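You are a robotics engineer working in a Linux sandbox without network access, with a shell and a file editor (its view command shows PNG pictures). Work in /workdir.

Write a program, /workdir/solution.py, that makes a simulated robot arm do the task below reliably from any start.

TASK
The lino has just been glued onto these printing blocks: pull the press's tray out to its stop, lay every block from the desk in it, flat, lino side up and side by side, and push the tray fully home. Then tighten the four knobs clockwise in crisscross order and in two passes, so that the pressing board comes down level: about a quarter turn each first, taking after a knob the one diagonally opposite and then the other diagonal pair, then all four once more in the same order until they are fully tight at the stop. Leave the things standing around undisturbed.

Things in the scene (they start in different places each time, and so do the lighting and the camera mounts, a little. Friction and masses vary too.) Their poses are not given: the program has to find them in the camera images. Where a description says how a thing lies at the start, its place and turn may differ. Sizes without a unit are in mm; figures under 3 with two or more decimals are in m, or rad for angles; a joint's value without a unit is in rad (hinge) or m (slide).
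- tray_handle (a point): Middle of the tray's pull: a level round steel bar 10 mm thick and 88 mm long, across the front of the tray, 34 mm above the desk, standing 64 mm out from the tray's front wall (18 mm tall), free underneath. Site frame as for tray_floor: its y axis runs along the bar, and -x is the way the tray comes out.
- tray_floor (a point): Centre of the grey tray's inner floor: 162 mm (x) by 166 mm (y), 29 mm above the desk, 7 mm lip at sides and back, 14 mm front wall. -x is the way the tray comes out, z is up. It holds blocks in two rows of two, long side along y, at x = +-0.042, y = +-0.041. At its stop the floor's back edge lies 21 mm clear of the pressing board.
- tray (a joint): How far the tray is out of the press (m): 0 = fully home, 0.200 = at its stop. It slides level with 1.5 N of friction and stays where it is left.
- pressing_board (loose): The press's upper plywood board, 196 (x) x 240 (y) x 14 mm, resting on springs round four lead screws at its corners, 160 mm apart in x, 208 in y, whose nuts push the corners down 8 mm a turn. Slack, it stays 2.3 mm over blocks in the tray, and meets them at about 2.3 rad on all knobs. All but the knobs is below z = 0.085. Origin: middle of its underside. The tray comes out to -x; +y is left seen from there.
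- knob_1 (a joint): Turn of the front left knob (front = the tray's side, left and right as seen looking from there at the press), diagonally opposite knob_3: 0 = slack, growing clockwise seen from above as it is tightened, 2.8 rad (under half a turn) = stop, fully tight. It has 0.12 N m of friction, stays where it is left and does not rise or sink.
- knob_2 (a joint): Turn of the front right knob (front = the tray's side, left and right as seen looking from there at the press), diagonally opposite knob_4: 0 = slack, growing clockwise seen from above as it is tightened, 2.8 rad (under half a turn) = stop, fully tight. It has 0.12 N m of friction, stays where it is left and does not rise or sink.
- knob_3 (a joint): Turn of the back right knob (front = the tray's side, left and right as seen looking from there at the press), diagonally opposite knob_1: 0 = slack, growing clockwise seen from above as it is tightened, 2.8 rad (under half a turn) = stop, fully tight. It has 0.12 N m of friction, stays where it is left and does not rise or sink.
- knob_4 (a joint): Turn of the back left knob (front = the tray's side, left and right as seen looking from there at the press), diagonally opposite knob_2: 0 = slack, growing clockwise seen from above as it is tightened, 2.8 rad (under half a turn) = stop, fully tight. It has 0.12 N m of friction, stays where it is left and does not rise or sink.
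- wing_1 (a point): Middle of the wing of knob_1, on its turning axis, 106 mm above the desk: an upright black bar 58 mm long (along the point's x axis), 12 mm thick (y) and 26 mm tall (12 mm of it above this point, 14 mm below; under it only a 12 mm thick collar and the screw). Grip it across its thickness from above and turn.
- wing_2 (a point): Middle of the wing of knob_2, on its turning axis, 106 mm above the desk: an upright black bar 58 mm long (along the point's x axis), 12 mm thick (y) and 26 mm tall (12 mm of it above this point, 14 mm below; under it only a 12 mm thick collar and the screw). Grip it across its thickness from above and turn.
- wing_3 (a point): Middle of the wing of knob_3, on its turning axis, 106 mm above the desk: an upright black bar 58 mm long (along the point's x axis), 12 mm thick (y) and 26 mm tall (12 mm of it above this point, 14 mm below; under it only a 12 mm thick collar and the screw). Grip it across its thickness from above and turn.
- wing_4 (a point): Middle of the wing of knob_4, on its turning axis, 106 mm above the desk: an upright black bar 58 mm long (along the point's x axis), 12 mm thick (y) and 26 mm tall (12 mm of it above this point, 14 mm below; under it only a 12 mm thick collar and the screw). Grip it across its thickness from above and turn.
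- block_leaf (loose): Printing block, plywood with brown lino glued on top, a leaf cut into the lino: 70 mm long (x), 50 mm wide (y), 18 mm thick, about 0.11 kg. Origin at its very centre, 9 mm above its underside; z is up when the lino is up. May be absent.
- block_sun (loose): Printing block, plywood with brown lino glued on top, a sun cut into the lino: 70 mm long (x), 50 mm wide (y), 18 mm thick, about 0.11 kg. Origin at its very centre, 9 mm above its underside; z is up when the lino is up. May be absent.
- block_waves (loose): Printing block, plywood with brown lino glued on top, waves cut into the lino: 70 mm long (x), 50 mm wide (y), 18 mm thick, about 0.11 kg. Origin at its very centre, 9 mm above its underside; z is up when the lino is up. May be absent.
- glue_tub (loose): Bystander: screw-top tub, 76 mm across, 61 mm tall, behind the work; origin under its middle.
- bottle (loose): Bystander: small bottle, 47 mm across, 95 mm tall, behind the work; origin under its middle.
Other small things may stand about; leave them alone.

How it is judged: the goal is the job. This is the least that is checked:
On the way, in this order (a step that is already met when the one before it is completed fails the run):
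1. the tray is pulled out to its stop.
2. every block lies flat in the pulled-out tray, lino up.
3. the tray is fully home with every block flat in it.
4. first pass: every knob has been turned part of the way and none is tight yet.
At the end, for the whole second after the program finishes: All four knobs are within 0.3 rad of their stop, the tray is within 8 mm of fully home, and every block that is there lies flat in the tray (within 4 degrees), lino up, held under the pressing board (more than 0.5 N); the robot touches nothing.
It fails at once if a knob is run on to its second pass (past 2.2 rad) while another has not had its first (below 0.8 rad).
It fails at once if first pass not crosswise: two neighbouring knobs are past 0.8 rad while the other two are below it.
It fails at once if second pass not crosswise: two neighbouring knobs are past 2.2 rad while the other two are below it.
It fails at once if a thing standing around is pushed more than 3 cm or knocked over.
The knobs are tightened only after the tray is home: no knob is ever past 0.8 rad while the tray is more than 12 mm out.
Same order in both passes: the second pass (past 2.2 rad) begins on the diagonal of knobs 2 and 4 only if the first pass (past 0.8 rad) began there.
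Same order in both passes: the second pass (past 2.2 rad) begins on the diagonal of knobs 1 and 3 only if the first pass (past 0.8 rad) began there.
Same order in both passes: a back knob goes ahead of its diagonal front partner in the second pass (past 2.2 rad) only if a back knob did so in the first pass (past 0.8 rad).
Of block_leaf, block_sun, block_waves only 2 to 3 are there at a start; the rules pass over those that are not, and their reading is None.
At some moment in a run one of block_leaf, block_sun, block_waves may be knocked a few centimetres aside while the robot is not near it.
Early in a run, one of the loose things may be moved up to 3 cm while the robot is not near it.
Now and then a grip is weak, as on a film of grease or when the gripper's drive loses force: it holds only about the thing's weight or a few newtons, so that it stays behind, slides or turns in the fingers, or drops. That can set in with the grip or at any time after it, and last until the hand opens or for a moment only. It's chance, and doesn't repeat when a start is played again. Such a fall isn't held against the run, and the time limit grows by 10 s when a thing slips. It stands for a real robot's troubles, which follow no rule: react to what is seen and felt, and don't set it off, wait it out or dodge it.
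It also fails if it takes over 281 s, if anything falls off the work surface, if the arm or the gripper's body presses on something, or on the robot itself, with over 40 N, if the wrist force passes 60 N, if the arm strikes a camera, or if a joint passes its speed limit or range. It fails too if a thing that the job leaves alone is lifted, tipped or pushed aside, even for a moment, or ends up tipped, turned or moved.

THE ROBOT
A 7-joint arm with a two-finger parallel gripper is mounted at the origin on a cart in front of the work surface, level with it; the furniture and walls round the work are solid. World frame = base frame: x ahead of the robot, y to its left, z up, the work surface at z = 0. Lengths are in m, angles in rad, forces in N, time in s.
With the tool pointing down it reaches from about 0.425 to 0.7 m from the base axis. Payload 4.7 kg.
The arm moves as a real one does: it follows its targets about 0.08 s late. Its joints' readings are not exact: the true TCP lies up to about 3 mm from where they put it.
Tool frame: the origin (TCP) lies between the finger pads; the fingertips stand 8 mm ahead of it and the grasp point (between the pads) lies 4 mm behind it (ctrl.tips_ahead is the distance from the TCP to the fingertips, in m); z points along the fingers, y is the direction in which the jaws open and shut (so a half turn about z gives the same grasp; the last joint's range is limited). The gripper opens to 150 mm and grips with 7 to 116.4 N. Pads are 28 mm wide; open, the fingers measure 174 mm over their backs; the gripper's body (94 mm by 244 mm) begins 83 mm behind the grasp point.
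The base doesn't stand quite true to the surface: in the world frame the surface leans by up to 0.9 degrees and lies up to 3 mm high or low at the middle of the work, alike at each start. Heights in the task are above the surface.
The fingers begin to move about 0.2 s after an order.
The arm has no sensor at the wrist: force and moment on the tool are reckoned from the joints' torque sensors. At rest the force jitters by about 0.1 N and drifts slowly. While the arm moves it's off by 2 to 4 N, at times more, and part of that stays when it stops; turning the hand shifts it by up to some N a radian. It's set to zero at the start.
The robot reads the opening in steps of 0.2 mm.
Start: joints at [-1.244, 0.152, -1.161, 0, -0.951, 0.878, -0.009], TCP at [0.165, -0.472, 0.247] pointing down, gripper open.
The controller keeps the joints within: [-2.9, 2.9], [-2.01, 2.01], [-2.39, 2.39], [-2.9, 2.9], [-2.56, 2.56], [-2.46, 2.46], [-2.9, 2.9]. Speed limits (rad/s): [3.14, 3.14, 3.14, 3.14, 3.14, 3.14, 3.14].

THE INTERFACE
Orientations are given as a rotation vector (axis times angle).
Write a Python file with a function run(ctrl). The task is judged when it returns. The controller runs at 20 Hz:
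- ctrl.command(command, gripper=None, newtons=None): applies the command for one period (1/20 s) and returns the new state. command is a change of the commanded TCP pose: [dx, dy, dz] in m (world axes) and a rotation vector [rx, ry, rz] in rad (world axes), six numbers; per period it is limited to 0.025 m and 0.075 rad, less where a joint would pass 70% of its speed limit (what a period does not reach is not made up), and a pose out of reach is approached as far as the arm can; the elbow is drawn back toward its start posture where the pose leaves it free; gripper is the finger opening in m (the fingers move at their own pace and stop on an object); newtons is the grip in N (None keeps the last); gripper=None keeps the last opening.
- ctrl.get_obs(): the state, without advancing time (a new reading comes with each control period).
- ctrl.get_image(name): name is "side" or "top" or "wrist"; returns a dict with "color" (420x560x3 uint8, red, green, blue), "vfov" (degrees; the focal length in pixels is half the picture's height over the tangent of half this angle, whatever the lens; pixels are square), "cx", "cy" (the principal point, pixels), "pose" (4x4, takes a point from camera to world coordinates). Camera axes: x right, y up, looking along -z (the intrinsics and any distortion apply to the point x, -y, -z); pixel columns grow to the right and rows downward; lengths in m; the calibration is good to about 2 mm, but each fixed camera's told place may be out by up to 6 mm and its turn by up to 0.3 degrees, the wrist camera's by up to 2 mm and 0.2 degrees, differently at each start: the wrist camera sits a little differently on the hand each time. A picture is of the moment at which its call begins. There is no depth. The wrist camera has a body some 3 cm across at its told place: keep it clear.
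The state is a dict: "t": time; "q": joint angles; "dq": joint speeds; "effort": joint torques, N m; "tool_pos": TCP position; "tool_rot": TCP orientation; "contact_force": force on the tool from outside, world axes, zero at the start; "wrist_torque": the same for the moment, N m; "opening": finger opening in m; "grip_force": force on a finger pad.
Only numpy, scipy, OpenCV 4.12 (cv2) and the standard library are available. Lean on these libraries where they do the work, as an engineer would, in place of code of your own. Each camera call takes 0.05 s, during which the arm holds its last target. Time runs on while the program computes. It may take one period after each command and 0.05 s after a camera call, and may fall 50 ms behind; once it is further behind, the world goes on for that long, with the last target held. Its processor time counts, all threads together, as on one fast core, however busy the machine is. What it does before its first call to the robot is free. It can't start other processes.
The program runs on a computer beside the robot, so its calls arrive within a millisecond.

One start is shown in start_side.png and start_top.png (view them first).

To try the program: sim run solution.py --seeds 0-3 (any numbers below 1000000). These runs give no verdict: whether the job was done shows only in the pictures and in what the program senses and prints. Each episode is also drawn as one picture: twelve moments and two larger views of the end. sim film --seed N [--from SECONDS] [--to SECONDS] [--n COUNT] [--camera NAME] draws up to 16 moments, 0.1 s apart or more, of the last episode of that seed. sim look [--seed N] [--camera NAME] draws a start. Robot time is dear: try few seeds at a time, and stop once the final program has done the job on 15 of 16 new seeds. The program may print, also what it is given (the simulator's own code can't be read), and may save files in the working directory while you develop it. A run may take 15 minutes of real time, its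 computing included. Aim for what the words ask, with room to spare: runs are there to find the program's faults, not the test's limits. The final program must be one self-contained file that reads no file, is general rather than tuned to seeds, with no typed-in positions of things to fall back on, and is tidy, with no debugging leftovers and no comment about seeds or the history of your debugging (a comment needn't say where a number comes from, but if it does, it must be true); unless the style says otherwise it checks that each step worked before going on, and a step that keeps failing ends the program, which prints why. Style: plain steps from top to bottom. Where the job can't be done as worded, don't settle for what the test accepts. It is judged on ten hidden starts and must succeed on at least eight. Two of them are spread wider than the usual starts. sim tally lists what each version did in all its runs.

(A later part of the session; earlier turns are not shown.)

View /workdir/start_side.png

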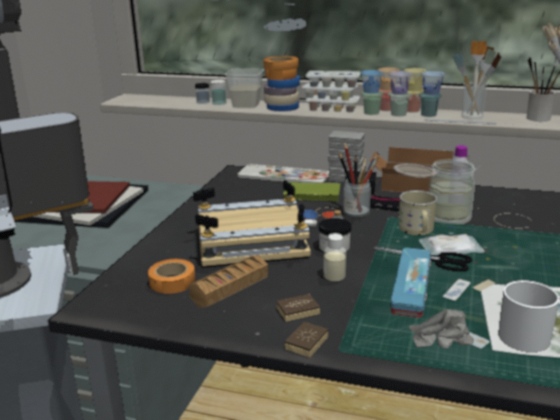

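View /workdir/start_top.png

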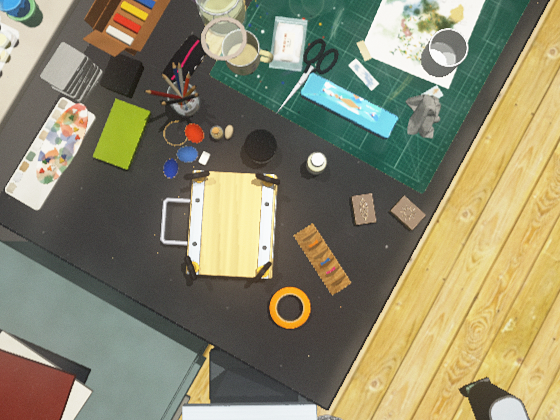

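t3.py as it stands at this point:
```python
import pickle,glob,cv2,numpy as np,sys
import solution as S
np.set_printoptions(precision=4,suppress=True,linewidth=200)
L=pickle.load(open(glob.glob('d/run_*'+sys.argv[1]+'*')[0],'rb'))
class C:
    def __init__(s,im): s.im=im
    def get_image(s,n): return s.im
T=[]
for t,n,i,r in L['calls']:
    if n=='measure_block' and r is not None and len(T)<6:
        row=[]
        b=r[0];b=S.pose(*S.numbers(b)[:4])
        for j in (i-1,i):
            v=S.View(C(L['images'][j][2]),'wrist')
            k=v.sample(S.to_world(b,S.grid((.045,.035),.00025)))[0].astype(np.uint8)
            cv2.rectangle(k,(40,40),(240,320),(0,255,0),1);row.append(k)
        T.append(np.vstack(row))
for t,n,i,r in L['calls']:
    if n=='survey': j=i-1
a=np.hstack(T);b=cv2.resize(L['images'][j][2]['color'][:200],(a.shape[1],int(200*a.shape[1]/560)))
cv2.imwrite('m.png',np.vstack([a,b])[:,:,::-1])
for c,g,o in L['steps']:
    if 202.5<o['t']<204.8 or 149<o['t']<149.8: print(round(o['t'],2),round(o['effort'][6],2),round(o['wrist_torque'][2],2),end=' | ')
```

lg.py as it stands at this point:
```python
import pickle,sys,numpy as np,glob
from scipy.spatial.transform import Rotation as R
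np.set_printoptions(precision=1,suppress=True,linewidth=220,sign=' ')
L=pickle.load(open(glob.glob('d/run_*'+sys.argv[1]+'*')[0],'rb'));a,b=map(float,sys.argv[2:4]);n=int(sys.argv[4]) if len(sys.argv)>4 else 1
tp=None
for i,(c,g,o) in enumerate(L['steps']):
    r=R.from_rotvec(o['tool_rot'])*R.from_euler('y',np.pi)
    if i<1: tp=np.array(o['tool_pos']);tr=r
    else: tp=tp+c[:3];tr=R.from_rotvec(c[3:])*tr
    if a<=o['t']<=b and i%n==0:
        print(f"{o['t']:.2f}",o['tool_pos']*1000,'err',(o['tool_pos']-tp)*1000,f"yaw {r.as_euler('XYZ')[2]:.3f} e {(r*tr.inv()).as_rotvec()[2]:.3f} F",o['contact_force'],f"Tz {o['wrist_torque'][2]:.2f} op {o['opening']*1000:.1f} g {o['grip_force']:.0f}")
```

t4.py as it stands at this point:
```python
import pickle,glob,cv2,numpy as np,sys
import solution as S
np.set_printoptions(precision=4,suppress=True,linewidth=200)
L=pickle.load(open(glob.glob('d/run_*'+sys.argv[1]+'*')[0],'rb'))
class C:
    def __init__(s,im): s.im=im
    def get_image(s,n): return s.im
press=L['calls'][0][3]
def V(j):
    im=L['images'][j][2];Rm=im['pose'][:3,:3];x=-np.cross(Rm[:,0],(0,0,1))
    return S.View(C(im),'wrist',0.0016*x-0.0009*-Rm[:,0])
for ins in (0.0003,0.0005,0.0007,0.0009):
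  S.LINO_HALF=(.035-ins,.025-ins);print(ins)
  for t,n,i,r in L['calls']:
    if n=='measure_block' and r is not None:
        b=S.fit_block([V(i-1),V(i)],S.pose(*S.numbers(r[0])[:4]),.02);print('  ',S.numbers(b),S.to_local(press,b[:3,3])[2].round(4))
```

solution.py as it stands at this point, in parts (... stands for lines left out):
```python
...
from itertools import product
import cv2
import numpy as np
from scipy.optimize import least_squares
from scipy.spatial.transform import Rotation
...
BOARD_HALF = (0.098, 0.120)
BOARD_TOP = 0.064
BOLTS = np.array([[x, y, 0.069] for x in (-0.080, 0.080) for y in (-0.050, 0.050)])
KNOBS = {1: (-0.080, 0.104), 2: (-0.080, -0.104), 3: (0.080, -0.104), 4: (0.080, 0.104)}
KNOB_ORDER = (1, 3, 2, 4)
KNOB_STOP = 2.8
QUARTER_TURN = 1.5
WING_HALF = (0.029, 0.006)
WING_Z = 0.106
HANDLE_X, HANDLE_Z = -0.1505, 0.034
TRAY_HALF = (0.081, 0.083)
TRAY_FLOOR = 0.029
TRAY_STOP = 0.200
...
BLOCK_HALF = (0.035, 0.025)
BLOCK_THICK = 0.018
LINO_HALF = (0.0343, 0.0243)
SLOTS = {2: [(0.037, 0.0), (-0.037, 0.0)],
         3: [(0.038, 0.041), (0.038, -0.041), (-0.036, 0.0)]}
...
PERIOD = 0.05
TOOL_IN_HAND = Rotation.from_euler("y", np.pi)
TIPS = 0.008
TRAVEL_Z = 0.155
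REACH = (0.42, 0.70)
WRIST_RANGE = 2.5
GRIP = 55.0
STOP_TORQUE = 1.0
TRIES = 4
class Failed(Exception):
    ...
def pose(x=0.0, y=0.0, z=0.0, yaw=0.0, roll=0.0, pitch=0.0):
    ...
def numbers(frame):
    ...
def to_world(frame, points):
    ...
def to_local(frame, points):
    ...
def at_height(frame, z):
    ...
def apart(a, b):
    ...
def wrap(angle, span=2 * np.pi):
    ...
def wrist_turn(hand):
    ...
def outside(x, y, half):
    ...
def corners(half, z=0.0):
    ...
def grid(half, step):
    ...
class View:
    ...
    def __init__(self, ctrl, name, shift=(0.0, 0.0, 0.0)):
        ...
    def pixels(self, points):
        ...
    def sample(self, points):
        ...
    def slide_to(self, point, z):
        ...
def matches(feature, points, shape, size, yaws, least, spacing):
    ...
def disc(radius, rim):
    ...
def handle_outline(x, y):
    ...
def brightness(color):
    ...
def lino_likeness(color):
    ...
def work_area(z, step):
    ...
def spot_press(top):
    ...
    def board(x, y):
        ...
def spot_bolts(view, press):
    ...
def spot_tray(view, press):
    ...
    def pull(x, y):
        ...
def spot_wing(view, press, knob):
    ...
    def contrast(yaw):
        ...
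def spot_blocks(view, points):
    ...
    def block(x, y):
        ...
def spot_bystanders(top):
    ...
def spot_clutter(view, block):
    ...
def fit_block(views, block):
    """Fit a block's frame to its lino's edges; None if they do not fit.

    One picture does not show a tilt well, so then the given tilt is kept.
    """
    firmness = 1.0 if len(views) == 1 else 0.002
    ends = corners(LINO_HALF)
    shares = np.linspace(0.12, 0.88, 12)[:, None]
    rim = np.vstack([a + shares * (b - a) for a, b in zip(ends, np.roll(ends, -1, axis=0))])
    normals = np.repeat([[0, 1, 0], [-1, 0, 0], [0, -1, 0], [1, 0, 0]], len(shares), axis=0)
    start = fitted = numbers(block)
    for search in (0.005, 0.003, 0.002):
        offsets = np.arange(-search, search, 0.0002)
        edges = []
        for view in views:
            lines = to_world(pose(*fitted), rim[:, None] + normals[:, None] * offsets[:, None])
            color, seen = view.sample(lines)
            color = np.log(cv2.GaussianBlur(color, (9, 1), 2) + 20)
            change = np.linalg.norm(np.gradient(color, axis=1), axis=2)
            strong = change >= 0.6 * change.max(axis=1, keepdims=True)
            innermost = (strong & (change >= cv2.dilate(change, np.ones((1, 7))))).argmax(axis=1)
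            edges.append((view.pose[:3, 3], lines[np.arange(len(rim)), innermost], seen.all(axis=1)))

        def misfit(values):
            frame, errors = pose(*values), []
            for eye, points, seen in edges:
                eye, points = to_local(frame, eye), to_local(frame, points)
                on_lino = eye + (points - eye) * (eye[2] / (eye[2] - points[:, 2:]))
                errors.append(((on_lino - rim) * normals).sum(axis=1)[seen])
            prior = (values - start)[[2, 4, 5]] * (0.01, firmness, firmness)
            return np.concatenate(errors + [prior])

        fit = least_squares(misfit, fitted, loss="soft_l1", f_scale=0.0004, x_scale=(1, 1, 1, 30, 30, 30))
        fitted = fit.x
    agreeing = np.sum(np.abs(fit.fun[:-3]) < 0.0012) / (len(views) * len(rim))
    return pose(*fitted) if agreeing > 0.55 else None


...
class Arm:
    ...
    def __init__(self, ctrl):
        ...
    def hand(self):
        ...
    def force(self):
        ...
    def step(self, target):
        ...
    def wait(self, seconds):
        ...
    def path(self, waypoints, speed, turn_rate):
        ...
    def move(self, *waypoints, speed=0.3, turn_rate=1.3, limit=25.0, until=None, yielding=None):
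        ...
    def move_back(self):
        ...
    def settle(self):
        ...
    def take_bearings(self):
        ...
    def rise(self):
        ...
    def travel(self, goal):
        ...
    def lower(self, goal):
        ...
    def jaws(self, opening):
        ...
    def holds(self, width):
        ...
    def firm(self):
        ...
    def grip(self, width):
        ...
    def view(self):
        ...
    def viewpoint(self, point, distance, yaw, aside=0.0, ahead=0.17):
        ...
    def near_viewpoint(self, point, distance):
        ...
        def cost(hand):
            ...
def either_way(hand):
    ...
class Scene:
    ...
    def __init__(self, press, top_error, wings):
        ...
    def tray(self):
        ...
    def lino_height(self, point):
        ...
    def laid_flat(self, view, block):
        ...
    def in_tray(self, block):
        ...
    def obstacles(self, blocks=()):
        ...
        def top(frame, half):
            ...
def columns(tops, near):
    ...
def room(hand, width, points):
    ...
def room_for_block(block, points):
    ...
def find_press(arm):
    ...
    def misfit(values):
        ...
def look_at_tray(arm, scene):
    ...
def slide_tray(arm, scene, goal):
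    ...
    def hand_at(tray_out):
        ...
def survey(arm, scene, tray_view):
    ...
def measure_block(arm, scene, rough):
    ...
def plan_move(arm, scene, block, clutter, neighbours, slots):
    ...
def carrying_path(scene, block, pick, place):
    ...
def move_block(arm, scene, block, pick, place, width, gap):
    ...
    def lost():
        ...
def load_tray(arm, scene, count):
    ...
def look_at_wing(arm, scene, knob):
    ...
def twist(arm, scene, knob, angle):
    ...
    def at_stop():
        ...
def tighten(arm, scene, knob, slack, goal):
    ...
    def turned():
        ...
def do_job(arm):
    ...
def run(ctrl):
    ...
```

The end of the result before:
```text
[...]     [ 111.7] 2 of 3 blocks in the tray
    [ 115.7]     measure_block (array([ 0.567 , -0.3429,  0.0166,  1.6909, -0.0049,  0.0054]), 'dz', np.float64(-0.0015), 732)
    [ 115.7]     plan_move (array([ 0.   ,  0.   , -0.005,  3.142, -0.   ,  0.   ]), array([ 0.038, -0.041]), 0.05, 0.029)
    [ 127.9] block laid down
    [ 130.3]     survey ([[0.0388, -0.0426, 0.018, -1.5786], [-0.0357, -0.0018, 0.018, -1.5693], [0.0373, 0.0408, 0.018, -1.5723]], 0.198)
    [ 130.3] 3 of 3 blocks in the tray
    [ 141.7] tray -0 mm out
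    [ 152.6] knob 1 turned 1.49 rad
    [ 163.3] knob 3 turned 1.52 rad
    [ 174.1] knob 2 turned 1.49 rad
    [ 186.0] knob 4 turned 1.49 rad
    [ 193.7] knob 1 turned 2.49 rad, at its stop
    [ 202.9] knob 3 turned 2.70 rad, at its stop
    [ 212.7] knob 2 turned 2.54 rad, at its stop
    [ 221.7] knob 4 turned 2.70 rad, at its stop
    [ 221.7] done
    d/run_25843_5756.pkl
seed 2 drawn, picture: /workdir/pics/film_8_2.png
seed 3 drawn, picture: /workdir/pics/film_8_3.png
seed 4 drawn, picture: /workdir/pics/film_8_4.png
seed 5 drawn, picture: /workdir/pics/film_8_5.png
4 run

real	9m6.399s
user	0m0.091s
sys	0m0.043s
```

```bash
cd /workdir; cat > t3.py <<'E'
import pickle,glob,cv2,numpy as np,sys
import solution as S
class C:
    def __init__(s,im): s.im=im
    def get_image(s,n): return s.im
T=[]
for run,tt in (('25746',70.8),('25866',55.0),('25785',86.5),('25843',42.0),('25843',73.3)):
  L=pickle.load(open(glob.glob('d/run_*'+run+'*')[0],'rb'))
  for t,n,i,r in L['calls']:
    if n=='measure_block' and abs(t-tt)<.1:
        row=[];b=S.pose(*S.numbers(r[0])[:4])
        for j in (i-3,i-1,i):
            v=S.View(C(L['images'][j][2]),'wrist')
            row.append(v.sample(S.to_world(b,S.grid((.048,.042),.00025)))[0].astype(np.uint8))
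        T.append(np.vstack(row))
cv2.imwrite('m.png',np.hstack(T)[:,:,::-1])
E
python3 t3.py; python3 lg.py 25746 74 75.6 1;  python3 lg.py 25746 84 86.8 2; python3 lg.py 25843 106 107.6 1
```

View /workdir/m.png

```text
74.03 [ 614.6  185.8   43.9] err [ 1.6 -3.5  7.4] yaw -0.105 e 0.004 F [-0.   1.3  4.4] Tz 0.03 op 63.2 g 0
74.08 [ 614.5  185.8   43.8] err [ 1.5 -3.6  7.3] yaw -0.105 e 0.004 F [-0.   1.   4.9] Tz 0.02 op 54.4 g 0
74.13 [ 614.6  185.8   43.8] err [ 1.6 -3.5  7.4] yaw -0.105 e 0.004 F [ 0.5  0.6  4.3] Tz 0.00 op 49.4 g 55
74.18 [ 614.5  185.8   43.8] err [ 1.6 -3.6  7.4] yaw -0.105 e 0.004 F [ 0.1  0.7  4.2] Tz 0.02 op 49.4 g 55
74.23 [ 614.5  185.8   43.8] err [ 1.6 -3.6  7.4] yaw -0.105 e 0.004 F [ 0.2  0.7  4.4] Tz 0.03 op 49.4 g 55
74.28 [ 614.5  185.8   43.8] err [ 1.6 -3.6  7.4] yaw -0.105 e 0.004 F [ 0.1  0.8  4.4] Tz 0.03 op 49.4 g 55
74.33 [ 614.6  185.8   44. ] err [ 1.6 -3.5  7.4] yaw -0.104 e 0.005 F [-0.4  1.6  5.3] Tz 0.06 op 49.7 g 23
74.38 [ 614.6  185.8   43.9] err [ 1.7 -3.6  7.4] yaw -0.104 e 0.005 F [ 0.8  1.3  5.4] Tz -0.02 op 50.1 g 5
74.43 [ 614.6  185.8   43.9] err [ 1.6 -3.5  7.3] yaw -0.104 e 0.005 F [ 0.8  0.4  5.1] Tz -0.01 op 50.1 g 3
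74.48 [ 614.6  185.8   43.9] err [ 1.6 -3.5  7.3] yaw -0.104 e 0.004 F [ 0.1  0.4  5.6] Tz 0.00 op 50.1 g 3
74.53 [ 614.6  185.8   43.9] err [ 1.6 -3.5  7.3] yaw -0.104 e 0.004 F [ 0.1  0.5  5.5] Tz 0.03 op 50.1 g 3
74.58 [ 614.6  185.8   43.9] err [ 1.6 -3.6  7.4] yaw -0.104 e 0.004 F [-0.   0.4  5.5] Tz 0.02 op 50.1 g 3
74.63 [ 614.6  185.8   43.9] err [ 1.6 -3.5  7.4] yaw -0.104 e 0.004 F [-0.2  0.7  5.5] Tz -0.01 op 50.1 g 3
74.68 [ 614.7  185.8   43.9] err [ 1.8 -3.5  7.4] yaw -0.104 e 0.004 F [ 0.   0.2  5.2] Tz 0.01 op 50.1 g 3
74.73 [ 614.8  185.9   43.9] err [ 1.8 -3.5  7.4] yaw -0.104 e 0.004 F [-0.3  0.3  4.7] Tz 0.02 op 50.1 g 3
74.78 [ 614.8  185.9   43.9] err [ 1.9 -3.4  7.4] yaw -0.104 e 0.004 F [-0.4  0.5  4.6] Tz 0.04 op 50.1 g 3
74.83 [ 614.8  185.9   43.9] err [ 1.9 -3.5  7.4] yaw -0.104 e 0.004 F [-0.3  0.5  4.5] Tz 0.03 op 50.1 g 3
74.88 [ 614.8  185.9   43.9] err [ 1.9 -3.5  7.4] yaw -0.104 e 0.004 F [-0.3  0.6  4.4] Tz 0.02 op 50.1 g 3
74.93 [ 614.8  185.9   43.9] err [ 1.9 -3.5  7.4] yaw -0.104 e 0.004 F [-0.3  0.6  4.6] Tz 0.02 op 50.1 g 3
74.98 [ 614.8  185.9   43.9] err [ 1.9 -3.5  7.4] yaw -0.105 e 0.004 F [-0.4  0.5  4.6] Tz 0.04 op 50.1 g 3
75.03 [ 614.9  185.9   43.9] err [ 1.9 -3.4  7.4] yaw -0.104 e 0.004 F [-0.1  0.5  4.1] Tz 0.04 op 54.8 g 0
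75.08 [ 614.8  185.9   43.9] err [ 1.8 -3.4  7.4] yaw -0.104 e 0.004 F [ 0.4  0.4  4.6] Tz 0.01 op 62.6 g 0
75.13 [ 614.5  185.8   43.8] err [ 1.5 -3.6  7.3] yaw -0.105 e 0.004 F [-0.2  1.   3.5] Tz 0.02 op 66.2 g 0
75.18 [ 614.4  185.7   43.7] err [ 1.4 -3.6  7.3] yaw -0.105 e 0.004 F [ 0.2  0.9  3.7] Tz 0.01 op 67.3 g 0
75.23 [ 614.4  185.7   43.8] err [ 1.4 -3.6  7.3] yaw -0.105 e 0.004 F [ 0.3  0.9  4. ] Tz -0.00 op 67.7 g 0
75.28 [ 614.3  185.7   43.8] err [ 1.3 -3.7  7.3] yaw -0.105 e 0.004 F [-0.1  0.6  3.9] Tz 0.04 op 67.9 g 0
75.33 [ 614.2  185.7   43.7] err [ 1.2 -3.7  7.2] yaw -0.105 e 0.004 F [-0.2  0.7  3.6] Tz 0.04 op 67.9 g 0
75.38 [ 614.2  185.7   43.7] err [ 1.2 -3.7  7.3] yaw -0.105 e 0.004 F [-0.1  0.4  3.7] Tz 0.03 op 68.1 g 0
75.43 [ 614.2  185.7   43.8] err [ 1.2 -3.7  7.1] yaw -0.105 e 0.004 F [-0.1  0.3  3.7] Tz 0.04 op 68.1 g 0
75.48 [ 614.1  185.6   43.7] err [ 1.1 -3.7  6.2] yaw -0.105 e 0.004 F [-0.4  0.   3.2] Tz 0.04 op 68.1 g 0
75.53 [ 613.8  185.5   43.7] err [ 0.9 -3.8  3.9] yaw -0.105 e 0.004 F [-0.8 -0.1  3. ] Tz 0.09 op 68.1 g 0
75.58 [ 613.4  185.3   43.6] err [ 0.4 -4.  -0.1] yaw -0.105 e 0.004 F [-1.4  1.   2.9] Tz 0.15 op 68.1 g 0
84.08 [ 528.3  212.8   38.6] err [ 1.7 -3.8  7.4] yaw -0.066 e 0.003 F [-0.7  0.1  2.5] Tz 0.09 op 49.7 g 55
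84.18 [ 528.3  212.9   38.6] err [ 1.7 -3.8  6.8] yaw -0.066 e 0.003 F [-0.6  0.2  2.6] Tz 0.09 op 49.7 g 55
84.28 [ 528.3  212.9   38.6] err [ 1.7 -3.8  3.1] yaw -0.066 e 0.003 F [-0.7 -0.   2.4] Tz 0.08 op 49.7 g 55
84.38 [ 527.9  212.7   39. ] err [ 1.3 -4.  -4.8] yaw -0.068 e 0.001 F [ 1.1 -0.3 -2.5] Tz 0.04 op 49.7 g 55
84.48 [ 527.   211.3   48.5] err [ 0.5 -5.3 -6.5] yaw -0.069 e 0.000 F [ 1.7 -1.   0. ] Tz -0.03 op 49.7 g 55
84.58 [ 524.   212.1   62.4] err [-2.6 -4.6 -2.7] yaw -0.066 e 0.004 F [ 0.8 -0.2 -0.4] Tz -0.07 op 49.7 g 55
84.68 [ 525.5  213.5   73.4] err [-1.1 -3.1  2.5] yaw -0.064 e 0.006 F [-0.5  0.2  0.5] Tz 0.08 op 49.7 g 55
84.78 [ 527.3  214.2   78.9] err [ 0.8 -2.4  6.2] yaw -0.064 e 0.006 F [-0.4  0.6  0.4] Tz 0.09 op 49.7 g 55
84.88 [ 527.   214.    79.8] err [ 0.4 -2.4  6.9] yaw -0.064 e 0.006 F [ 0.6  0.9 -1.1] Tz -0.02 op 49.7 g 55
84.98 [ 527.2  213.    79.7] err [-0.1 -0.7  6.9] yaw -0.066 e 0.010 F [ 0.3  0.2 -0.8] Tz -0.01 op 49.7 g 55
85.08 [ 528.1  210.9   80.7] err [-0.8  3.8  7.9] yaw -0.070 e 0.020 F [ 0.5  0.1  1. ] Tz -0.01 op 49.7 g 55
85.18 [ 530.6  205.    82.3] err [ 0.2  4.3  9.4] yaw -0.083 e 0.019 F [-1.   1.9  1. ] Tz 0.11 op 49.7 g 55
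85.28 [ 534.4  195.2   83.3] err [ 3.4 -2.9 10.5] yaw -0.103 e 0.005 F [ 0.9  1.   1.9] Tz -0.02 op 49.7 g 55
85.38 [ 538.   186.4   83.3] err [  6.9 -11.6  10.5] yaw -0.113 e -0.004 F [  3.6 -11.7   1. ] Tz 0.06 op 49.7 g 55
85.48 [ 535.7  190.8   82.6] err [ 1.2 -1.9  8. ] yaw -0.109 e 0.004 F [ 0.1 -2.7 -0.4] Tz 0.09 op 49.7 g 55
85.58 [ 535.1  192.    82.9] err [-1.   2.   7.3] yaw -0.102 e 0.014 F [ 1.3 -0.2  0.4] Tz -0.06 op 49.7 g 55
85.68 [ 536.8  184.9   83. ] err [ 0.6 -5.1  7.4] yaw -0.113 e 0.004 F [-0.7  1.4  2.7] Tz 0.13 op 49.7 g 55
85.78 [ 538.6  179.5   82.9] err [  2.4 -10.5   7.3] yaw -0.120 e -0.003 F [ 1.1 -1.5 -0. ] Tz 0.01 op 53.7 g 0
85.88 [ 538.4  183.1   84. ] err [ 2.2 -6.9  8.4] yaw -0.119 e -0.003 F [-0.  -2.7  0.6] Tz 0.06 op 56.7 g 0
85.98 [ 538.3  184.2   83.9] err [ 2.2 -5.8  8.3] yaw -0.118 e -0.001 F [-0.2 -1.4  1.6] Tz -0.01 op 57.0 g 0
86.08 [ 538.   184.7   83.4] err [ 1.8 -5.3  7.8] yaw -0.117 e -0.000 F [-1.1 -1.9  2.9] Tz 0.07 op 57.0 g 0
86.18 [ 537.6  185.4   83.6] err [ 1.4 -4.6  6.7] yaw -0.116 e 0.001 F [-0.2 -0.6  1.8] Tz 0.00 op 57.0 g 0
86.28 [ 537.3  185.8   85.1] err [ 1.1 -4.2  4.2] yaw -0.115 e 0.002 F [ 0.7  0.2  1.6] Tz -0.04 op 57.0 g 0
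86.38 [ 536.8  186.    88.4] err [ 0.7 -4.   0.8] yaw -0.114 e 0.002 F [ 0.7  0.2  1.3] Tz -0.04 op 57.0 g 0
86.48 [ 536.5  186.    94. ] err [ 0.4 -4.  -0.5] yaw -0.114 e 0.003 F [ 0.6 -0.7  0.3] Tz -0.05 op 57.0 g 0
86.58 [ 537.6  186.4  101.7] err [ 1.4 -3.6  2.8] yaw -0.114 e 0.003 F [ 1.1  0.1  0.7] Tz -0.04 op 57.0 g 0
86.68 [ 537.9  186.6  106.2] err [ 1.8 -3.4  5.8] yaw -0.113 e 0.003 F [ 0.3  0.4  0.9] Tz 0.02 op 57.0 g 0
86.78 [ 537.6  186.5  107.4] err [ 1.5 -3.5  6.8] yaw -0.113 e 0.003 F [ 0.5  0.1  0.8] Tz -0.02 op 57.0 g 0
106.03 [ 567.3 -342.9   11.4] err [ 1.3 -3.6  7.3] yaw -1.446 e 0.004 F [ 1.3 -1.9  4.3] Tz 0.37 op 68.1 g 0
106.08 [ 567.6 -343.1   11.5] err [ 1.6 -3.8  7.5] yaw -1.446 e 0.004 F [ 1.2 -2.5  5.1] Tz 0.39 op 68.1 g 0
106.13 [ 567.5 -343.    11.4] err [ 1.5 -3.7  7.3] yaw -1.446 e 0.004 F [ 0.6 -2.1  4.5] Tz 0.30 op 68.1 g 0
106.18 [ 567.5 -343.    11.3] err [ 1.5 -3.7  7.3] yaw -1.446 e 0.004 F [ 0.6 -2.   4.6] Tz 0.28 op 68.1 g 0
106.23 [ 567.6 -343.1   11.5] err [ 1.6 -3.8  7.4] yaw -1.446 e 0.004 F [ 0.5 -1.7  4.1] Tz 0.19 op 68.1 g 0
106.28 [ 567.6 -343.1   11.5] err [ 1.6 -3.8  7.4] yaw -1.446 e 0.004 F [ 0.9 -1.7  3.7] Tz 0.25 op 63.2 g 0
106.33 [ 567.4 -343.    11.3] err [ 1.4 -3.7  7.3] yaw -1.446 e 0.004 F [ 0.4 -1.6  4.1] Tz 0.18 op 54.4 g 0
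106.38 [ 567.6 -343.1   11.4] err [ 1.6 -3.8  7.3] yaw -1.446 e 0.004 F [ 2.  -1.7  3.1] Tz 0.33 op 49.7 g 55
106.43 [ 567.6 -343.1   11.3] err [ 1.6 -3.8  7.3] yaw -1.446 e 0.004 F [ 1.8 -1.3  3.7] Tz 0.28 op 49.7 g 55
106.48 [ 567.6 -343.1   11.3] err [ 1.6 -3.8  7.3] yaw -1.446 e 0.004 F [ 1.7 -0.9  3.9] Tz 0.25 op 49.7 g 55
106.53 [ 567.6 -343.1   11.3] err [ 1.6 -3.8  7.3] yaw -1.446 e 0.004 F [ 1.7 -0.8  4.1] Tz 0.26 op 49.7 g 55
106.58 [ 567.6 -343.1   11.3] err [ 1.6 -3.8  7.2] yaw -1.446 e 0.004 F [ 1.5 -0.8  4.1] Tz 0.25 op 49.9 g 23
106.63 [ 567.6 -343.1   11.3] err [ 1.6 -3.8  7.2] yaw -1.446 e 0.004 F [ 1.5 -0.8  4.1] Tz 0.24 op 49.9 g 8
106.68 [ 567.6 -343.1   11.3] err [ 1.6 -3.8  7.2] yaw -1.446 e 0.004 F [ 1.4 -0.7  4. ] Tz 0.26 op 49.9 g 7
106.73 [ 567.6 -343.1   11.3] err [ 1.6 -3.8  7.2] yaw -1.446 e 0.004 F [ 1.5 -0.8  4. ] Tz 0.24 op 49.9 g 7
106.78 [ 567.6 -343.1   11.3] err [ 1.6 -3.8  7.2] yaw -1.446 e 0.004 F [ 1.5 -0.9  3.9] Tz 0.25 op 49.9 g 7
106.83 [ 567.6 -343.1   11.3] err [ 1.6 -3.8  7.3] yaw -1.446 e 0.004 F [ 1.5 -0.8  4. ] Tz 0.25 op 49.9 g 7
106.88 [ 567.6 -343.1   11.3] err [ 1.6 -3.8  7.3] yaw -1.446 e 0.004 F [ 1.5 -0.8  4. ] Tz 0.24 op 49.9 g 7
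106.93 [ 567.6 -343.1   11.3] err [ 1.6 -3.8  7.3] yaw -1.446 e 0.004 F [ 1.9 -1.4  3.9] Tz 0.31 op 49.9 g 7
106.98 [ 567.6 -343.1   11.3] err [ 1.6 -3.8  7.3] yaw -1.446 e 0.004 F [ 1.8 -1.3  4.5] Tz 0.29 op 49.9 g 7
107.03 [ 567.6 -343.1   11.3] err [ 1.6 -3.8  7.3] yaw -1.446 e 0.004 F [ 2.  -1.4  4.6] Tz 0.30 op 49.9 g 7
107.08 [ 567.6 -343.1   11.3] err [ 1.6 -3.8  7.3] yaw -1.446 e 0.004 F [ 1.9 -1.4  4.9] Tz 0.32 op 49.9 g 7
107.13 [ 567.6 -343.1   11.3] err [ 1.6 -3.8  7.3] yaw -1.446 e 0.004 F [ 1.8 -1.4  5. ] Tz 0.31 op 49.9 g 7
107.18 [ 567.6 -343.1   11.3] err [ 1.6 -3.8  7.3] yaw -1.446 e 0.004 F [ 1.8 -1.4  5.1] Tz 0.31 op 49.9 g 7
107.23 [ 567.6 -343.1   11.3] err [ 1.6 -3.8  7.3] yaw -1.446 e 0.004 F [ 1.8 -1.6  4.8] Tz 0.34 op 49.9 g 7
107.28 [ 567.3 -342.9   11.2] err [ 1.3 -3.6  7.1] yaw -1.446 e 0.004 F [ 1.  -1.2  3.7] Tz 0.23 op 54.8 g 0
107.33 [ 567.2 -342.9   10.9] err [ 1.2 -3.6  6.9] yaw -1.446 e 0.004 F [ 1.4 -1.2  3.5] Tz 0.20 op 62.6 g 0
107.38 [ 567.  -342.7   10.7] err [ 1.  -3.4  6.6] yaw -1.446 e 0.004 F [ 1.6 -0.8  3.3] Tz 0.29 op 66.2 g 0
107.43 [ 567.  -342.7   10.6] err [ 1.  -3.4  6.6] yaw -1.446 e 0.004 F [ 1.6 -1.   3.2] Tz 0.25 op 67.3 g 0
107.48 [ 567.  -342.7   10.6] err [ 1.  -3.4  6.6] yaw -1.446 e 0.004 F [ 1.7 -1.1  3.4] Tz 0.25 op 67.7 g 0
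107.53 [ 567.  -342.7   10.6] err [ 1.  -3.4  6.6] yaw -1.446 e 0.004 F [ 1.6 -1.5  3.2] Tz 0.33 op 67.9 g 0
107.58 [ 566.9 -342.7   10.6] err [ 0.9 -3.4  6.5] yaw -1.447 e 0.003 F [ 1.3 -1.5  3. ] Tz 0.29 op 67.9 g 0
```

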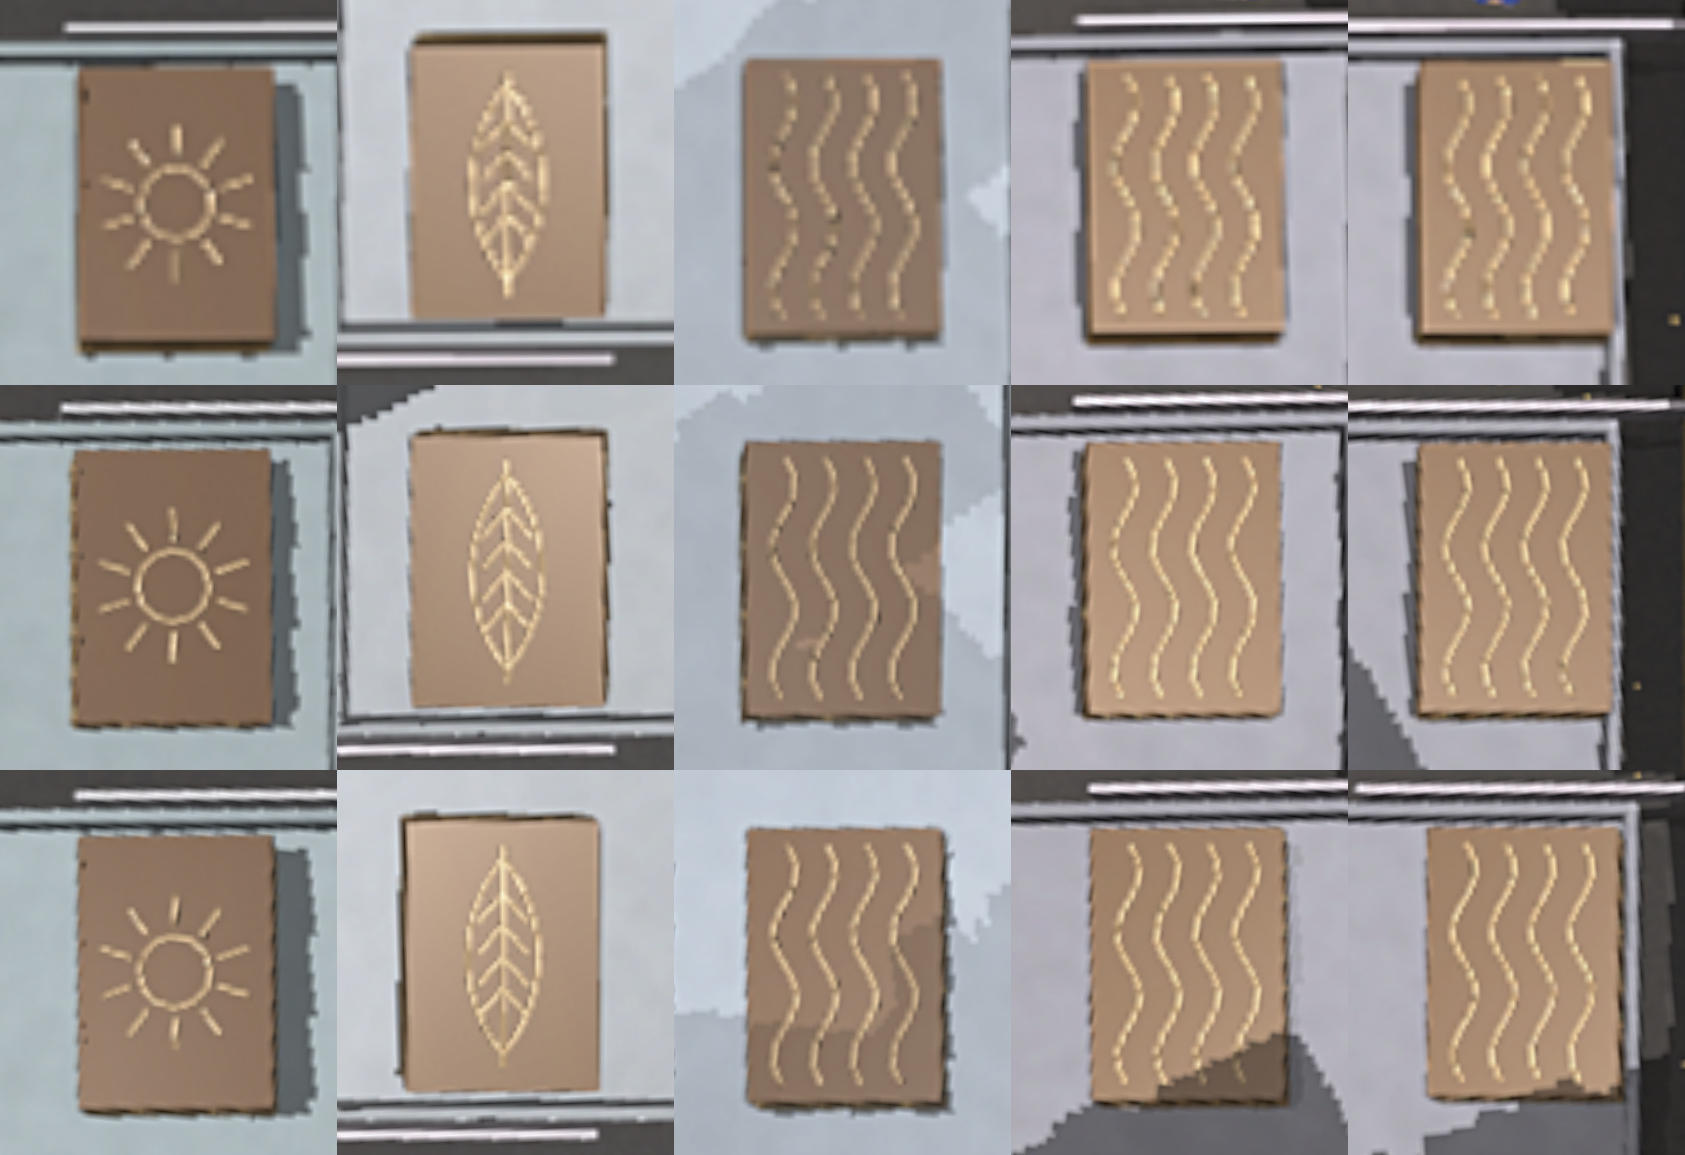

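```bash
cd /workdir; sed -i 's/strong = change >= 0.6 \* change.max/strong = change >= SHARE * change.max/; s/^TRIES = 4/TRIES = 4\nSHARE = 0.6/' solution.py; cat > t4.py <<'E'
import pickle,glob,cv2,numpy as np,sys
import solution as S
cv2.setNumThreads(1)
np.set_printoptions(precision=2,suppress=True,linewidth=200)
class C:
    def __init__(s,im): s.im=im
    def get_image(s,n): return s.im
D=[]
for run,e in (('25179',(.0016,-.0009)),('25746',(.0024,.0015)),('25866',(.0008,.0002)),('25785',(.0005,.0004)),('25843',(-.0005,.0014))):
    L=pickle.load(open(glob.glob('d/run_*'+run+'*')[0],'rb'));press=L['calls'][0][3]
    def V(j):
        im=L['images'][j][2];Rm=im['pose'][:3,:3];x=-np.cross(Rm[:,0],(0,0,1))
        return S.View(C(im),'wrist',e[0]*x-e[1]*Rm[:,0])
    for t,n,i,r in L['calls']:
        if n=='measure_block' and r is not None:
            tray=r[0][2,3]>.03
            D.append((tray,press,S.pose(*S.numbers(r[0])[:4]),[V(i-1),V(i)],V(i-3) if tray and L['images'][i-2][1]=='top' else None))
for sh in (0.6,0.45,0.35,0.25):
    S.SHARE=sh;o={0:[],1:[],2:[]}
    for tray,press,b,vs,v1 in D:
        for k,views in ((int(tray),vs),(2,[v1])):
            if views[0] is None: continue
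            f=S.fit_block(views,b)
            if f is None: print('none',k);continue
            o[k].append((1000*(S.to_local(press,f[:3,3])[2]-(.047 if tray else .018)),np.degrees(np.arccos(f[:3,2]@press[:3,2])),1000*S.apart(f,b)))
    for k in o: a=np.array(o[k]);print(sh,k,len(a),'mean',a.mean(0),'sd',a.std(0),'max',np.abs(a).max(0))
E
OMP_NUM_THREADS=1 python3 t4.py
```

```text
0.6 0 18 mean [-0.36  1.57  0.27] sd [0.92 0.82 0.31] max [1.62 3.19 0.8 ]
0.6 1 23 mean [1.58 4.37 0.16] sd [2.71 3.05 0.24] max [7.1  9.14 0.9 ]
0.6 2 21 mean [14.78  0.37  3.78] sd [3.51 0.08 0.96] max [22.15  0.49  6.42]
0.45 0 18 mean [-0.35  1.63  0.27] sd [0.93 0.81 0.31] max [1.62 3.19 0.8 ]
0.45 1 23 mean [0.41 1.72 0.2 ] sd [1.68 1.67 0.23] max [5.75 7.56 0.9 ]
0.45 2 21 mean [9.27 0.37 2.54] sd [6.07 0.08 1.22] max [20.95  0.49  4.41]
0.35 0 18 mean [-0.35  1.63  0.27] sd [0.93 0.82 0.31] max [1.62 3.19 0.8 ]
0.35 1 23 mean [0.32 1.4  0.23] sd [1.57 1.41 0.23] max [5.64 7.12 0.89]
0.35 2 21 mean [5.63 0.37 1.92] sd [4.99 0.08 1.19] max [14.47  0.49  4.  ]
0.25 0 18 mean [-0.36  1.64  0.27] sd [0.94 0.82 0.31] max [1.62 3.19 0.8 ]
0.25 1 23 mean [0.1  1.11 0.3 ] sd [0.96 0.81 0.25] max [2.21 3.68 0.89]
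0.25 2 21 mean [4.39 0.37 1.71] sd [4.69 0.08 1.03] max [13.2   0.49  3.65]
```

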